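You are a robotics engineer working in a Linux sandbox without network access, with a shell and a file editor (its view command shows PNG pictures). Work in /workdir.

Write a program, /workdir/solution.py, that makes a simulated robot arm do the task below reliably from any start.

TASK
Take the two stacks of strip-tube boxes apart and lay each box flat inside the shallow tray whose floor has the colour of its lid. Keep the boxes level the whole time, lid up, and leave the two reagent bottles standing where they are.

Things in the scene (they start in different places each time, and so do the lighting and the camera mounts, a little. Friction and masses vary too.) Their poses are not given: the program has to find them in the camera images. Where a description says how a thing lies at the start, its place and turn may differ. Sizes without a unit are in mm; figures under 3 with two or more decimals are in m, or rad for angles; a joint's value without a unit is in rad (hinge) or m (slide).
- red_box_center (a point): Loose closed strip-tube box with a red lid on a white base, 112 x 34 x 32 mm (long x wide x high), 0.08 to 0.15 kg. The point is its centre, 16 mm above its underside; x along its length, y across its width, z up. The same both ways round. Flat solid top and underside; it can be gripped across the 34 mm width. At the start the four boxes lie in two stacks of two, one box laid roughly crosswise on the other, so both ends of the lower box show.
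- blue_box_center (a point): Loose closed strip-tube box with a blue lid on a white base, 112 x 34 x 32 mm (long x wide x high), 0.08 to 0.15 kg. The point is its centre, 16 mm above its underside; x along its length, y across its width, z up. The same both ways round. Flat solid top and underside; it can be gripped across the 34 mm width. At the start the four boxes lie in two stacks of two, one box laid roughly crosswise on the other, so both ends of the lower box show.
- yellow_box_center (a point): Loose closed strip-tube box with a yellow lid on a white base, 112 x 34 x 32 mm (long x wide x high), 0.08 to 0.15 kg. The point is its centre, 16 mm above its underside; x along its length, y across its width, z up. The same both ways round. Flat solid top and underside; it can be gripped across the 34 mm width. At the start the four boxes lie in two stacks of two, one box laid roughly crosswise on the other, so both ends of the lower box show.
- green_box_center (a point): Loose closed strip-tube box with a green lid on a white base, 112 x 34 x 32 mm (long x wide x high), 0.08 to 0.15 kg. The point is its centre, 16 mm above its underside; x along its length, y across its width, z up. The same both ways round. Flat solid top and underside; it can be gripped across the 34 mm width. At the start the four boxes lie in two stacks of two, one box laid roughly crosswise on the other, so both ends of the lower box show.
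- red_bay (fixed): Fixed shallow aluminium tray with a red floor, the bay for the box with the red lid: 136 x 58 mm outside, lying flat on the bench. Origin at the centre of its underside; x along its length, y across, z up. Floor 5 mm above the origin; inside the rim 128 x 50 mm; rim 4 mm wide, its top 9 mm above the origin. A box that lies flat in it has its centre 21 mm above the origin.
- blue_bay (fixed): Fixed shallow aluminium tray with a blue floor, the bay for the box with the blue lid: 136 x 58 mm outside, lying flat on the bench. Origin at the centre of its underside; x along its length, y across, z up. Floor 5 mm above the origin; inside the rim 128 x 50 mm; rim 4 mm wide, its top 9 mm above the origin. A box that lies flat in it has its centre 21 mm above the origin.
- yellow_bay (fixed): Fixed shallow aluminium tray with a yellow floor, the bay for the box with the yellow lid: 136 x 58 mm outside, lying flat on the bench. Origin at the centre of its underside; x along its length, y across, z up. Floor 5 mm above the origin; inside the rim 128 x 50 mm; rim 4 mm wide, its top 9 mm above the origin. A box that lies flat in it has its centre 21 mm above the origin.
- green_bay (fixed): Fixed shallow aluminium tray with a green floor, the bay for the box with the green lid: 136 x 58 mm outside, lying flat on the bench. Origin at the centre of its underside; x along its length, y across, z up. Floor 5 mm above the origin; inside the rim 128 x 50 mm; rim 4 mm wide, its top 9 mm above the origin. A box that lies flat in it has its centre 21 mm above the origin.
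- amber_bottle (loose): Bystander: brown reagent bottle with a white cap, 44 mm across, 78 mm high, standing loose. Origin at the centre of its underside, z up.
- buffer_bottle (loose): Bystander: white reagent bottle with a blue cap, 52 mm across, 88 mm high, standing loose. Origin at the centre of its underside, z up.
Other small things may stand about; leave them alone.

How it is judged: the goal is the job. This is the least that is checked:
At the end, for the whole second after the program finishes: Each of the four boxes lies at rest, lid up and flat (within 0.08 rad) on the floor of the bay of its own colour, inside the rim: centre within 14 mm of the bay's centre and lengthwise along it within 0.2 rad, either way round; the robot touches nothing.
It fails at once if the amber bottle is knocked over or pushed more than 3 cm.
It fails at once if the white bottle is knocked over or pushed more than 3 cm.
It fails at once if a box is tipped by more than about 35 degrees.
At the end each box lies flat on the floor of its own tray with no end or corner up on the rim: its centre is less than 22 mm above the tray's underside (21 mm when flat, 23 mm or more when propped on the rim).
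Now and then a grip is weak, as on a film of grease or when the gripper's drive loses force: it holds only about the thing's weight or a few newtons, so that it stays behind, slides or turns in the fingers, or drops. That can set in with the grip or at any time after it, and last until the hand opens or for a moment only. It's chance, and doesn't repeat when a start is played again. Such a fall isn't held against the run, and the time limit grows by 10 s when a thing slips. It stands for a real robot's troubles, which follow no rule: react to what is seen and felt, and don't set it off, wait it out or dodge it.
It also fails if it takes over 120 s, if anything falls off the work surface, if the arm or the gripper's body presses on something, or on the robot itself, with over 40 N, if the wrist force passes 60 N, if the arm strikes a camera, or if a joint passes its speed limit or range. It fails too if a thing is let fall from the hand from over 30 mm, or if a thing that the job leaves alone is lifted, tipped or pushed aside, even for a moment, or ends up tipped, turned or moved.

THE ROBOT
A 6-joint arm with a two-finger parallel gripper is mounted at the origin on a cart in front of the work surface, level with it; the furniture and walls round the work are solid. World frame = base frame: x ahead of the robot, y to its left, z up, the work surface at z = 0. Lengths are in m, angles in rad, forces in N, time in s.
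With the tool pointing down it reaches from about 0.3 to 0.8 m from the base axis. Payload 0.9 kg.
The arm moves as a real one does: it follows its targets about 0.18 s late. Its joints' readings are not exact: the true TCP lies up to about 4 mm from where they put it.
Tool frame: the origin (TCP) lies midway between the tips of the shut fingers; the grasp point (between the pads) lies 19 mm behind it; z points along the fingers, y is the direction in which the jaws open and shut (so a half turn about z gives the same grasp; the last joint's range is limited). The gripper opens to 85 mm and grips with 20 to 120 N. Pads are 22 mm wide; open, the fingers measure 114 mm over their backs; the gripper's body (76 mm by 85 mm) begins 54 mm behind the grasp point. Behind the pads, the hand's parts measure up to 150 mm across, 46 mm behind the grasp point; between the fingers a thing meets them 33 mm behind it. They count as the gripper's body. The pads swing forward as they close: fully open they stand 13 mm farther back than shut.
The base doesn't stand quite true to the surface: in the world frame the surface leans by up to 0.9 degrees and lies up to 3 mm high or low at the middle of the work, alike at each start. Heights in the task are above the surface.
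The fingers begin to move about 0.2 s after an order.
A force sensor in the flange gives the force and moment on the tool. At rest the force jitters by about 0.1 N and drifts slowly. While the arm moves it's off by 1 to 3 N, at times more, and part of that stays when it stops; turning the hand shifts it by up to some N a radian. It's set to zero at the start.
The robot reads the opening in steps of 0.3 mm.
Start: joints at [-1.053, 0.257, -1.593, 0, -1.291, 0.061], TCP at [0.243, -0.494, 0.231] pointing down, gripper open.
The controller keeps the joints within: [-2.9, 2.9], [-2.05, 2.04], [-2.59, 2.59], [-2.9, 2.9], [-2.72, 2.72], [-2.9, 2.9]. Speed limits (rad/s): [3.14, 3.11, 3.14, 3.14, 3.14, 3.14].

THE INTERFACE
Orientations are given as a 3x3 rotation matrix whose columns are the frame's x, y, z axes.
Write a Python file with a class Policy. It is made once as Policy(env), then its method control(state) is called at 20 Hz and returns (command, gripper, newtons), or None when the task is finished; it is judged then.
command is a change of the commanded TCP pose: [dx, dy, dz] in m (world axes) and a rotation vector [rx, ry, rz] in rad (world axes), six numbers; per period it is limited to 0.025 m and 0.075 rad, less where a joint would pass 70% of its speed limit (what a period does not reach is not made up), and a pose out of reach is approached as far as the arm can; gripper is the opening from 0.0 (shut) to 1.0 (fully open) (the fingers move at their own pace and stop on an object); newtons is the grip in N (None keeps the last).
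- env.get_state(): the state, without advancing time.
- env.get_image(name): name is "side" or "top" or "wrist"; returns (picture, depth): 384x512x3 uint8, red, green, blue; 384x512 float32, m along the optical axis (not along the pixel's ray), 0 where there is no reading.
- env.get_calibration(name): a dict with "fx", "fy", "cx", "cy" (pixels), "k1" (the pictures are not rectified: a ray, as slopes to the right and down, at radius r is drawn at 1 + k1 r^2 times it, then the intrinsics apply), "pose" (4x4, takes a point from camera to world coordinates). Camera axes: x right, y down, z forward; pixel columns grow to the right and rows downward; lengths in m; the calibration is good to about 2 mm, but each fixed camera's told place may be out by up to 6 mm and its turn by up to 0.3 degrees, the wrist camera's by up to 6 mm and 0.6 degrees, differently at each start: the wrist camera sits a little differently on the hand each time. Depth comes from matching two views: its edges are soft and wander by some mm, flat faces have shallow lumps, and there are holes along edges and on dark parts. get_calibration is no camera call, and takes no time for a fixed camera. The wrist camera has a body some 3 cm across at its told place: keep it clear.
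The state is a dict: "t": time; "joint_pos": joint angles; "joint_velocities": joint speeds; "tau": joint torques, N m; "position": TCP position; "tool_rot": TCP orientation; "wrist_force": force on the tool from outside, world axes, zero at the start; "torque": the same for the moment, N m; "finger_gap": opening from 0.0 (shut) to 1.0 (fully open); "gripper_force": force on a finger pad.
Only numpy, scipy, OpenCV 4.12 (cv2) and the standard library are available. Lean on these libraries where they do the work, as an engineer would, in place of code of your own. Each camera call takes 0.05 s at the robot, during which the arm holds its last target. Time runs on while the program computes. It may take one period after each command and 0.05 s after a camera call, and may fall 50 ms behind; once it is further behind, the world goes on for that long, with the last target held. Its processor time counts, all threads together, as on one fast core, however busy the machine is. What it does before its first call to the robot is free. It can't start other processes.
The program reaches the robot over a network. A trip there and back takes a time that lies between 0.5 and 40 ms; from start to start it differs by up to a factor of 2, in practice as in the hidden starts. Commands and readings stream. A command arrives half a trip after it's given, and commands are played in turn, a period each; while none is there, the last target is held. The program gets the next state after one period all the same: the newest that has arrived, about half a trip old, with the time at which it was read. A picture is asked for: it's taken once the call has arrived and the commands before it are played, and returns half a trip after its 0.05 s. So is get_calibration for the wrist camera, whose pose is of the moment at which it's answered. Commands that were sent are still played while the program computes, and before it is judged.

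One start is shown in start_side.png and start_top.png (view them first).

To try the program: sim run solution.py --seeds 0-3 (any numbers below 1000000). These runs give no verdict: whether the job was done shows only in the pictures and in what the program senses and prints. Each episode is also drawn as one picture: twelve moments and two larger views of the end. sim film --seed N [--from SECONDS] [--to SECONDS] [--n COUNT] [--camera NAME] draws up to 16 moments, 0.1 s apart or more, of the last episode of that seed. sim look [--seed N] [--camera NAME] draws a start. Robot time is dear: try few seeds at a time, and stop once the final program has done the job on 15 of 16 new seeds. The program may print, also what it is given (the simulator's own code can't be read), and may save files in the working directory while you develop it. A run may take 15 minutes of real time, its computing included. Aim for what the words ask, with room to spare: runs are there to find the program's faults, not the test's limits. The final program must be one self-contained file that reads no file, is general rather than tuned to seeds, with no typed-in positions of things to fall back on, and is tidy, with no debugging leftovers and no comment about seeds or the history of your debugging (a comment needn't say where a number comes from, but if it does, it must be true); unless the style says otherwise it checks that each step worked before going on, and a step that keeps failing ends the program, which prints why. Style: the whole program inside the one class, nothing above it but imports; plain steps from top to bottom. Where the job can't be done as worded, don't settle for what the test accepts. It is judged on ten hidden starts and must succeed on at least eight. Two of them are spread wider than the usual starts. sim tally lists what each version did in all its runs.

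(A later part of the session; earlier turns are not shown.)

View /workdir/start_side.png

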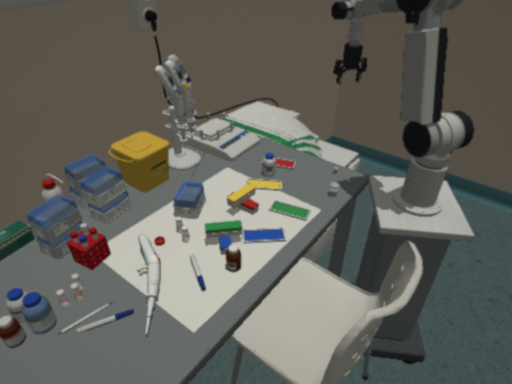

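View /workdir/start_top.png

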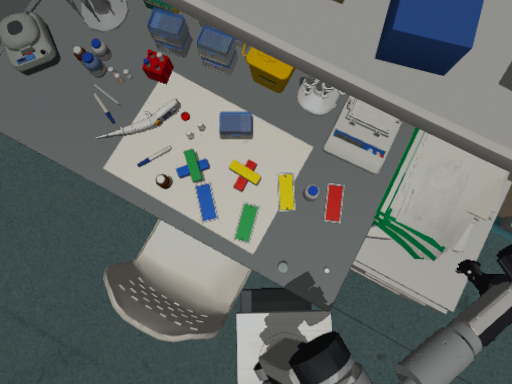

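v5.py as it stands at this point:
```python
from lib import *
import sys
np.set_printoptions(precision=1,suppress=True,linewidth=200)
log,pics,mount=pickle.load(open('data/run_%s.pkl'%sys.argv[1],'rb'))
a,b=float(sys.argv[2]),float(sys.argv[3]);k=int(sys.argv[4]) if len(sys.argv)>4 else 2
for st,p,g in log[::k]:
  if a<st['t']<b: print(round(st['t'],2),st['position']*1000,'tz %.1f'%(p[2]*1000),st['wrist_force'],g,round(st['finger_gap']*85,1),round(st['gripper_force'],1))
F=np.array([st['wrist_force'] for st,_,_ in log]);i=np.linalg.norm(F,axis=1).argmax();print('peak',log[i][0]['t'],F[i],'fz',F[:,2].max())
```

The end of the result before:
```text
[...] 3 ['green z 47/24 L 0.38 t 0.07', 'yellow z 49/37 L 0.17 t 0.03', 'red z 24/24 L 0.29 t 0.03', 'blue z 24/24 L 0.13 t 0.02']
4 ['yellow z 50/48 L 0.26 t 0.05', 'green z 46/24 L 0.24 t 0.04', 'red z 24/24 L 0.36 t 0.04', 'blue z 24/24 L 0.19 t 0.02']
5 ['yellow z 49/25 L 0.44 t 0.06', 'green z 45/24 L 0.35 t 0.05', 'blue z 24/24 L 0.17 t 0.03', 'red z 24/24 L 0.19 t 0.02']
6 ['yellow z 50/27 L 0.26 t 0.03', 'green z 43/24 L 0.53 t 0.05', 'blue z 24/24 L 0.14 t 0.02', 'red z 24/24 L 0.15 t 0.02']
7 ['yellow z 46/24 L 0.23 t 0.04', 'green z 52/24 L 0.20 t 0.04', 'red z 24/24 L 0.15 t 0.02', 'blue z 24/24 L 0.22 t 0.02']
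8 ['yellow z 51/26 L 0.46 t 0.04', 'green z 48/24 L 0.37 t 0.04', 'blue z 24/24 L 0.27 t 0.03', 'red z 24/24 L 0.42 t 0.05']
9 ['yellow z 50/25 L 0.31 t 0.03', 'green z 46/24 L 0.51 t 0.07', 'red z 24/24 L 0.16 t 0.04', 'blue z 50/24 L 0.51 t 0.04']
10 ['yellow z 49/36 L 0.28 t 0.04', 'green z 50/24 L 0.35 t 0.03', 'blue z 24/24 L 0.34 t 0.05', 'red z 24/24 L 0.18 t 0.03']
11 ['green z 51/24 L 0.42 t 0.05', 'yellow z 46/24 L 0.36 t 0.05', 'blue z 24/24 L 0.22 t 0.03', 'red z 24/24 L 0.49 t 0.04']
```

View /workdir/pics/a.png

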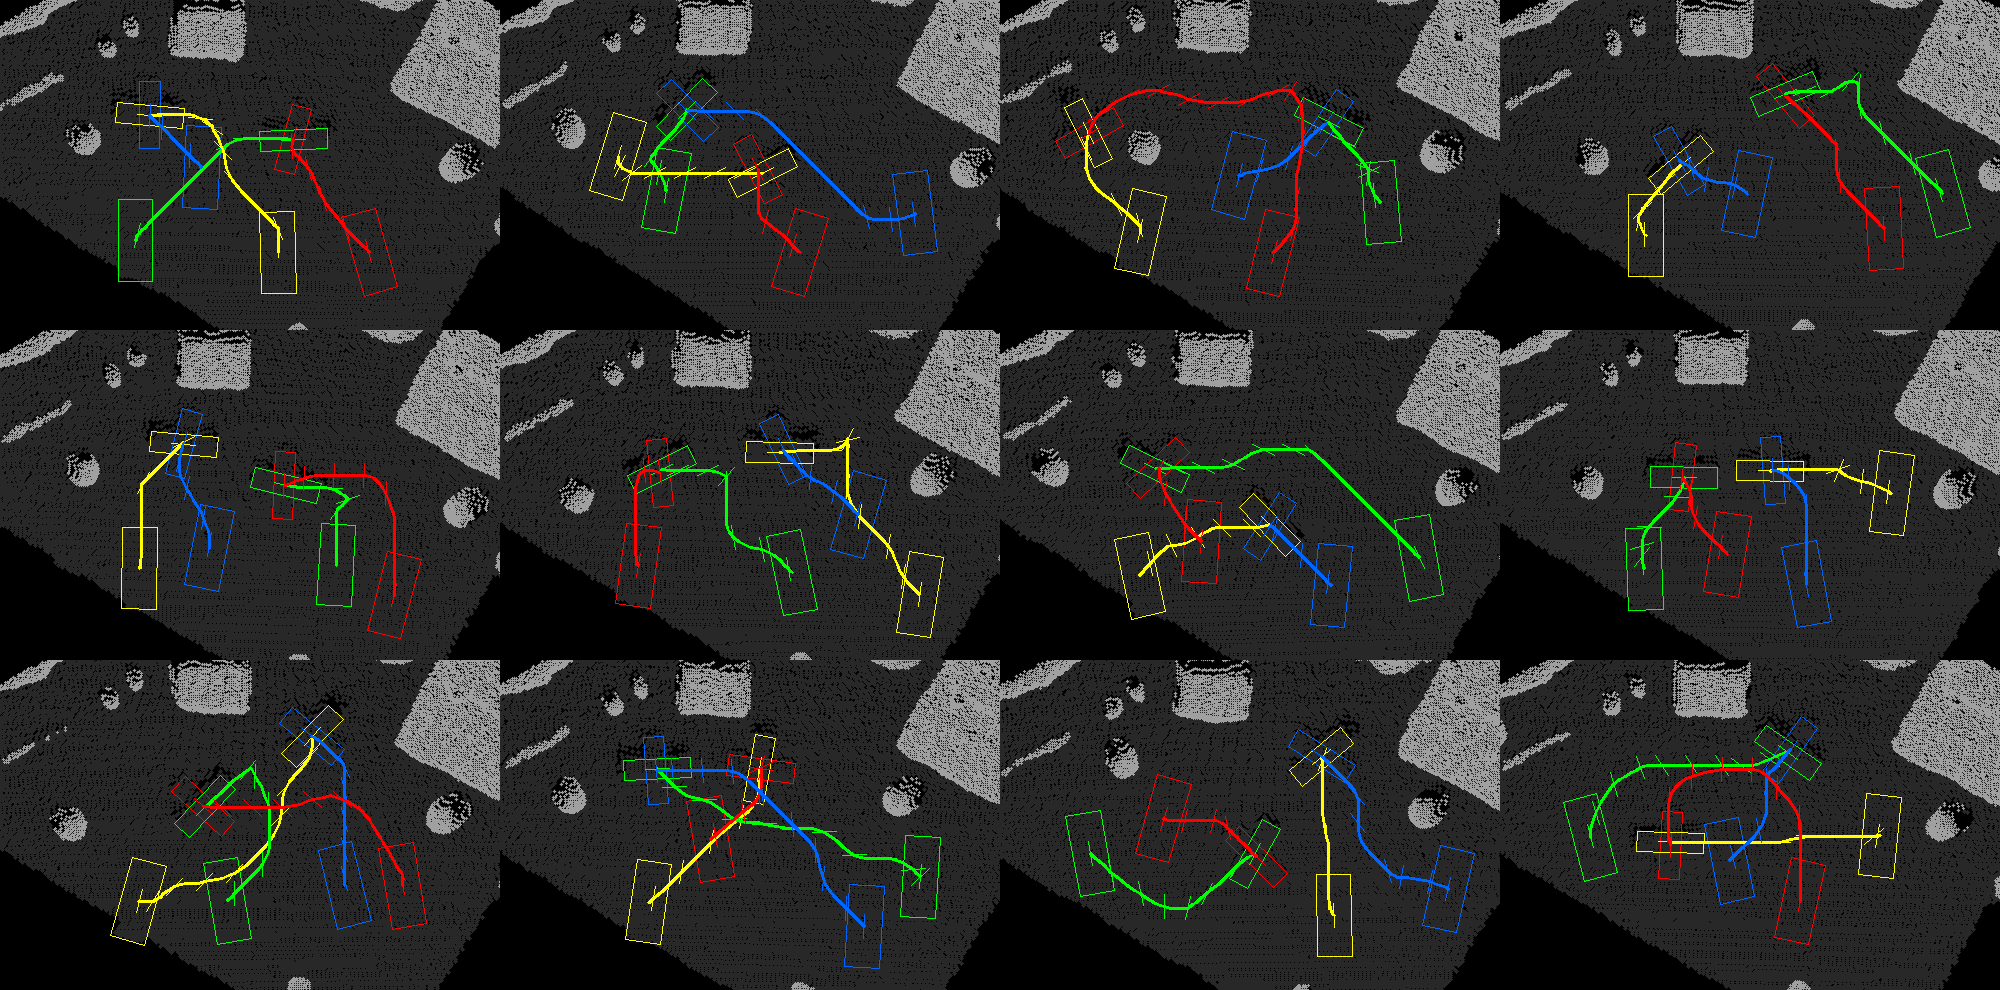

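```bash
cd /workdir; cat > inj.py <<'E'

Base2=Policy
class Policy(Base2):
    done=();plan=None;k=0
    def choose_route(s,c,a,b,h):
        r=super().choose_route(c,a,b,h)
        if c not in s.done and len(s.done)<3:
            s.done+=(c,); f=np.random.default_rng().uniform(.1,.8); s.plan=(r[int(f*len(r))],f)
        return r
    def control(s,st):
        r=super().control(st)
        if r is None: return r
        if s.plan and s.opening==0:
            a,f=s.plan
            if np.linalg.norm(s.target[:3]-a[:3])<.008: s.plan=None;s.k=3;s.say('INJECT',round(f,2),a[:3])
        if s.k: s.k-=1; return r[0],.43,r[2]
        return r
    def lies_in_bay(s,c):
        if s.tilt(s.boxes[c])>.03: s.say('tilted',s.boxes[c])
        return super().lies_in_bay(c)
E
cat solution.py hook.py inj.py > devinj.py; sim run devinj.py --seeds 9-12 | grep -v '] held'
```

```text
seed 9: ran (96.7 s, 0.53 s of it while the program computed)
  peaks (forces smoothed over 0.04 s; joint_speed as a share of its limit): {'wrist_N': 12.11, 'joint_speed': 0.44}
  printed:
       [4.5] mount err [ 1.4935 -2.9023]
       [11.0] grasp yellow [ 0.7154 -0.0281  0.0524 -0.7643  0.      0.    ] shift 0.0
       [15.1] INJECT 0.11 [ 0.6818 -0.0221  0.0673]
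    yellow box dropped on the way
       [19.8] grasp yellow [ 0.6309  0.0003  0.0198 -1.3741  0.      0.    ] shift 0.0
       [31.9] in bay yellow [ 1.  -1.1 31.8  8.3  1.  -6.4]
    yellow box lies in its bay
       [33.3] grasp green [ 0.6013  0.1521  0.0503 -0.7412  0.      0.    ] shift 0.0
       [39.2] INJECT 0.52 [0.5715 0.0467 0.0403]
    green box dropped on the way
       [42.6] grasp green [ 0.5671  0.0459  0.0192 -0.0051  0.      0.    ] shift 0.0
       [52.4] in bay green [ 1.  -0.9 31.8  1.   0.7 -0.4]
    green box lies in its bay
       [54.3] grasp blue [ 0.7165 -0.026   0.0201  0.903   0.      0.    ] shift 0.0
       [58.6] INJECT 0.18 [ 0.6866 -0.0587  0.0422]
    blue box dropped on the way
       [62.6] grasp blue [ 0.6891 -0.0714  0.0208  0.7553  0.      0.    ] shift 0.0
    blue box is not held well: putting it back to grip again
       [70.9] grasp blue [ 0.6892 -0.0715  0.0208  0.754   0.      0.    ] shift 0.0
       [81.4] in bay blue [ 0.6 -0.9 31.8 -1.1  2.8 -5.3]
    blue box lies in its bay
       [83.0] grasp red [0.5992 0.1562 0.0179 0.8377 0.     0.    ] shift 0.0
       [95.2] in bay red [ 1.1 -0.7 31.8 -5.   1.9 -3. ]
    red box lies in its bay
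    All four boxes lie in their bays
       log 14811067
seed 10: ran (88.87 s, 0.56 s of it while the program computed)
  peaks (forces smoothed over 0.04 s; joint_speed as a share of its limit): {'wrist_N': 13.18, 'joint_speed': 0.42}
  printed:
       [4.8] mount err [-2.7591  4.293 ]
       [11.6] grasp green [0.6982 0.0131 0.0476 0.9494 0.     0.    ] shift 0.0
       [15.7] INJECT 0.15 [0.6807 0.0531 0.0605]
    green box dropped on the way
       [22.6] grasp green [0.6556 0.3004 0.0128 0.2816 0.     0.    ] shift 0.0
       [32.1] in bay green [ 0.6 -1.1 32.  -3.5  1.6 -2. ]
    green box lies in its bay
       [34.3] grasp yellow [0.547  0.2104 0.0451 1.5643 0.     0.    ] shift 0.0
       [38.8] INJECT 0.22 [0.547 0.131 0.059]
    yellow box dropped on the way
       [42.1] grasp yellow [0.5607 0.1238 0.0213 1.6184 0.     0.    ] shift 0.0
       [53.9] in bay yellow [ 0.3 -1.  31.8  4.3  0.8  1.1]
    yellow box lies in its bay
       [55.5] grasp blue [ 0.7023  0.0112  0.0155 -0.6047  0.      0.    ] shift 0.0
       [60.8] INJECT 0.61 [0.6025 0.0512 0.0363]
    blue box dropped on the way
       [64.1] grasp blue [0.5991 0.0463 0.0151 0.1112 0.     0.    ] shift 0.0
       [73.5] in bay blue [-0.1 -0.8 31.9 -2.1  0.4 -3.4]
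    blue box lies in its bay
       [74.7] grasp red [ 0.5445  0.2108  0.013  -0.048   0.      0.    ] shift 0.0
       [87.4] in bay red [ 0.4 -0.8 31.7 -1.2 -0.1  1.2]
    red box lies in its bay
    All four boxes lie in their bays
       log 14801768
seed 11: ran (86.24 s, 0.44 s of it while the program computed)
  peaks (forces smoothed over 0.04 s; joint_speed as a share of its limit): {'wrist_N': 12.72, 'joint_speed': 0.49}
  printed:
       [4.4] mount err [-4.1168 -3.0223]
       [11.4] grasp yellow [ 0.6964 -0.0404  0.049  -0.8748  0.      0.    ] shift 0.0
       [16.8] INJECT 0.49 [ 0.5901 -0.0399  0.0606]
    yellow box dropped on the way
       [20.0] grasp yellow [ 0.5977 -0.0494  0.0169  0.0356  0.      0.    ] shift 0.0
       [30.3] in bay yellow [-0.4 -1.5 31.8  6.3 -0.9 -2.6]
    yellow box lies in its bay
       [31.7] grasp green [ 0.5345  0.0712  0.0472 -0.4984  0.      0.    ] shift 0.0
       [37.8] INJECT 0.75 [0.4725 0.2812 0.0359]
    green box dropped on the way
       [41.4] grasp green [0.475  0.2778 0.0132 0.1486 0.     0.    ] shift 0.0
       [50.8] in bay green [-0.2 -1.5 31.8  0.5 -1.   3.8]
    green box lies in its bay
       [52.5] grasp red [0.5298 0.07   0.0153 0.7811 0.     0.    ] shift 0.0
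       [57.3] INJECT 0.41 [0.5818 0.122  0.0365]
    red box dropped on the way
       [61.3] grasp red [0.5823 0.1151 0.0151 0.2012 0.     0.    ] shift 0.0
       [71.1] in bay red [ 0.6 -0.9 32.1 -4.4  0.1  2.3]
    red box lies in its bay
       [73.2] grasp blue [ 0.6976 -0.041   0.0169  0.9743  0.      0.    ] shift 0.0
       [84.7] in bay blue [-0.2 -1.3 31.8  5.   0.6 -0.1]
    blue box lies in its bay
    All four boxes lie in their bays
       log 14793989
seed 12: ran (88.22 s, 0.57 s of it while the program computed)
  peaks (forces smoothed over 0.04 s; joint_speed as a share of its limit): {'wrist_N': 16.17, 'joint_speed': 0.41}
  printed:
       [4.6] mount err [2.3635 0.5112]
       [11.4] grasp green [ 0.6688 -0.0283  0.0535  0.3657  0.      0.    ] shift 0.0
       [15.7] INJECT 0.21 [ 0.6284 -0.0283  0.0688]
    green box dropped on the way
       [20.0] tilted [ 0.5927 -0.0501  0.0541  0.1015 -0.3067  0.0288]
       [20.0] grasp green [ 0.5981 -0.049   0.0369  0.1015 -0.3067  0.0288] shift 0.0
       [30.6] in bay green [-0.2 -0.5 31.8 10.3  0.3 -2.4]
    green box lies in its bay
       [32.9] grasp yellow [0.5993 0.3433 0.0496 1.5249 0.     0.    ] shift 0.0
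       [37.2] INJECT 0.19 [0.5954 0.2932 0.0654]
    yellow box dropped on the way
       [40.7] tilted [ 0.5948  0.2737  0.0528  1.5475 -0.2924  0.0054]
       [40.7] grasp yellow [ 0.5948  0.2789  0.0356  1.5475 -0.2924  0.0054] shift 0.0
       [52.5] in bay yellow [-0.4 -0.9 31.7 12.7  2.7  6.3]
    yellow box lies in its bay
       [54.4] grasp blue [ 0.666  -0.0257  0.0215 -1.1326  0.      0.    ] shift 0.0
       [58.5] INJECT 0.22 [ 0.6632 -0.0274  0.0443]
    blue box dropped on the way
       [62.5] grasp blue [ 0.6626 -0.0319  0.0217 -1.0987  0.      0.    ] shift 0.0
       [73.8] in bay blue [-0.2 -0.4 31.9  1.7  0.5 -1.8]
    blue box lies in its bay
       [76.3] grasp red [0.6026 0.3458 0.0177 0.0318 0.     0.    ] shift 0.0
       [86.7] in bay red [ 0.  -1.  31.9 -3.8  0.2  7.5]
    red box lies in its bay
    All four boxes lie in their bays
       log 14800353
seed 9 drawn, picture: /workdir/pics/film_30_9.png
seed 10 drawn, picture: /workdir/pics/film_30_10.png
seed 11 drawn, picture: /workdir/pics/film_30_11.png
seed 12 drawn, picture: /workdir/pics/film_30_12.png
4 run
```

```bash
cd /workdir; python3 v5.py 14801768 15.5 20 2; sim film --seed 10 --from 15.7 --to 19.5 --n 16 --camera wrist; sim film --seed 12 --from 15.7 --to 24.7 --n 16 --camera wrist
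```

```text
15.51 [698.   13.   60.4] tz 60.5 [ 2.  -2.1 -1.4] 0.0 33.2 26.8
15.61 [698.4  15.1  62.3] tz 60.5 [ 2.7 -3.5 -1.8] 0.0 33.2 26.8
15.71 [696.   21.2  63.1] tz 60.5 [ 1.8 -3.1 -0.3] 0.0 33.2 26.8
15.81 [691.   30.9  62.1] tz 60.5 [ 2.4 -3.4 -2.2] 0.0 33.2 26.8
15.91 [686.   42.3  61.8] tz 60.5 [ 2.1 -3.5 -0.7] 0.0 33.2 26.8
16.01 [682.1  54.3  61.9] tz 60.5 [ 2.4 -2.8  0.7] 0.0 36.5 0.0
16.11 [679.2  66.6  61.9] tz 60.5 [ 2.8 -3.8 -0.6] 0.0 35.3 0.1
16.21 [675.5  78.8  61.1] tz 60.5 [ 3.4 -2.8 -0.3] 0.0 32.0 24.6
16.31 [671.3  90.9  60.8] tz 57.4 [ 1.3 -2.  -1.1] 0.0 32.0 24.7
16.41 [668.  102.7  60.5] tz 45.4 [ 1.4 -2.1 -0.4] 0.0 32.0 24.7
16.51 [666.8 112.   57.8] tz 34.2 [ 1.6 -2.2  0.9] 0.0 32.0 25.0
16.61 [666.1 118.1  50.2] tz 34.2 [ 1.8 -2.7  3.8] 0.0 32.0 25.6
16.71 [663.9 125.3  41. ] tz 34.2 [ 1.2 -3.   3.3] 0.0 32.0 24.5
16.81 [662.5 135.6  35.2] tz 34.2 [ 1.3 -2.6  2.5] 0.0 31.4 24.5
16.91 [665.8 148.5  34.6] tz 34.2 [ 2.3 -3.6  3.2] 0.0 31.4 24.5
17.01 [666.7 161.5  34.7] tz 34.2 [ 1.8 -2.9  1.7] 0.0 31.4 24.8
17.11 [667.  174.4  34.8] tz 34.2 [ 2.1 -2.9  1.7] 0.0 31.4 25.0
17.21 [667.1 187.2  34.8] tz 34.2 [ 1.4 -1.3  2.2] 0.0 31.4 25.1
17.31 [667.8 200.1  35. ] tz 34.2 [ 0.7 -2.9  1.1] 0.0 31.4 25.2
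17.41 [669.6 212.8  35. ] tz 34.2 [ 2.1 -3.3  3. ] 0.0 31.4 25.3
17.51 [672.  225.3  34.9] tz 34.2 [ 2.4 -2.1  1.7] 0.0 31.4 25.4
17.61 [673.6 237.9  34.5] tz 34.2 [ 0.9 -3.5  0.7] 0.0 31.4 25.3
17.71 [672.7 250.   34.2] tz 34.2 [ 0.8 -3.7  1.7] 0.0 31.4 25.0
17.81 [670.3 260.6  34.3] tz 34.2 [ 1.5 -2.9  2.4] 0.0 31.4 25.0
17.91 [667.8 268.2  34.4] tz 34.2 [ 2.5 -4.4  1. ] 0.0 31.4 24.9
18.01 [665.4 274.2  34.3] tz 34.2 [ 1.6 -2.4  2. ] 0.0 31.4 24.6
18.11 [660.  280.2  32.7] tz 34.4 [ 2.4 -4.8  0.5] 0.0 27.0 0.4
18.21 [653.3 287.1  32.7] tz 33.7 [ 2.4 -3.2  1.3] 0.0 11.0 0.7
18.31 [649.9 290.5  32.3] tz 33.7 [ 0.7 -3.1  3.4] 0.0 0.0 1.7
18.41 [650.  290.6  32.3] tz 33.7 [ 1.2 -1.8  2. ] 0.0 0.0 0.7
18.51 [649.7 290.5  32.5] tz 33.7 [ 1.  -2.7 -0.3] 0.0 0.0 0.0
18.61 [649.6 290.4  33.1] tz 33.7 [ 0.6 -2.7 -0.3] 0.0 0.0 0.0
18.71 [649.8 290.5  33.7] tz 34.3 [ 0.2 -2.7 -0.2] 0.0 0.0 0.0
18.81 [649.8 290.7  34.1] tz 37.4 [ 0.4 -2.8 -0.3] 0.0 0.0 0.0
18.91 [650.2 290.6  35.3] tz 42.4 [-0.5 -2.1 -0.3] 0.0 0.0 0.0
19.01 [650.1 290.1  38. ] tz 46.8 [ 1.  -2.8 -0.4] 0.0 0.0 0.0
19.11 [649.2 289.3  41.6] tz 48.7 [ 0.5 -2.4 -0.9] 0.0 0.0 0.0
19.21 [649.  289.1  45.1] tz 48.7 [ 0.3 -2.  -0.3] 0.048 0.0 0.0
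19.31 [649.7 289.3  47.6] tz 48.7 [ 0.5 -2.1  0.3] 0.048 0.0 0.0
19.41 [649.9 289.4  48.4] tz 48.7 [ 0.3 -2.4 -0.2] 0.048 8.3 0.0
19.51 [650.  289.4  48.7] tz 48.7 [ 0.5 -2.7 -0.1] 0.048 23.1 0.0
19.61 [650.1 289.4  48.8] tz 48.7 [ 0.3 -2.6 -0.2] 0.048 38.0 0.0
19.71 [650.1 289.5  48.9] tz 48.7 [ 0.2 -2.3 -0.4] 0.048 48.0 0.0
19.81 [650.2 289.5  49. ] tz 48.7 [ 0.1 -2.5 -0.3] 0.048 48.0 0.0
19.91 [650.2 289.5  49. ] tz 50.5 [ 0.1 -2.5 -0.5] 0.048 48.0 0.0
peak 85.4167 [-2.6 -1.3 13. ] fz 13.046465628803801
picture: /workdir/pics/part_1_10.png
picture: /workdir/pics/part_2_12.png
```

View /workdir/pics/part_1_10.png

View /workdir/pics/part_2_12.png

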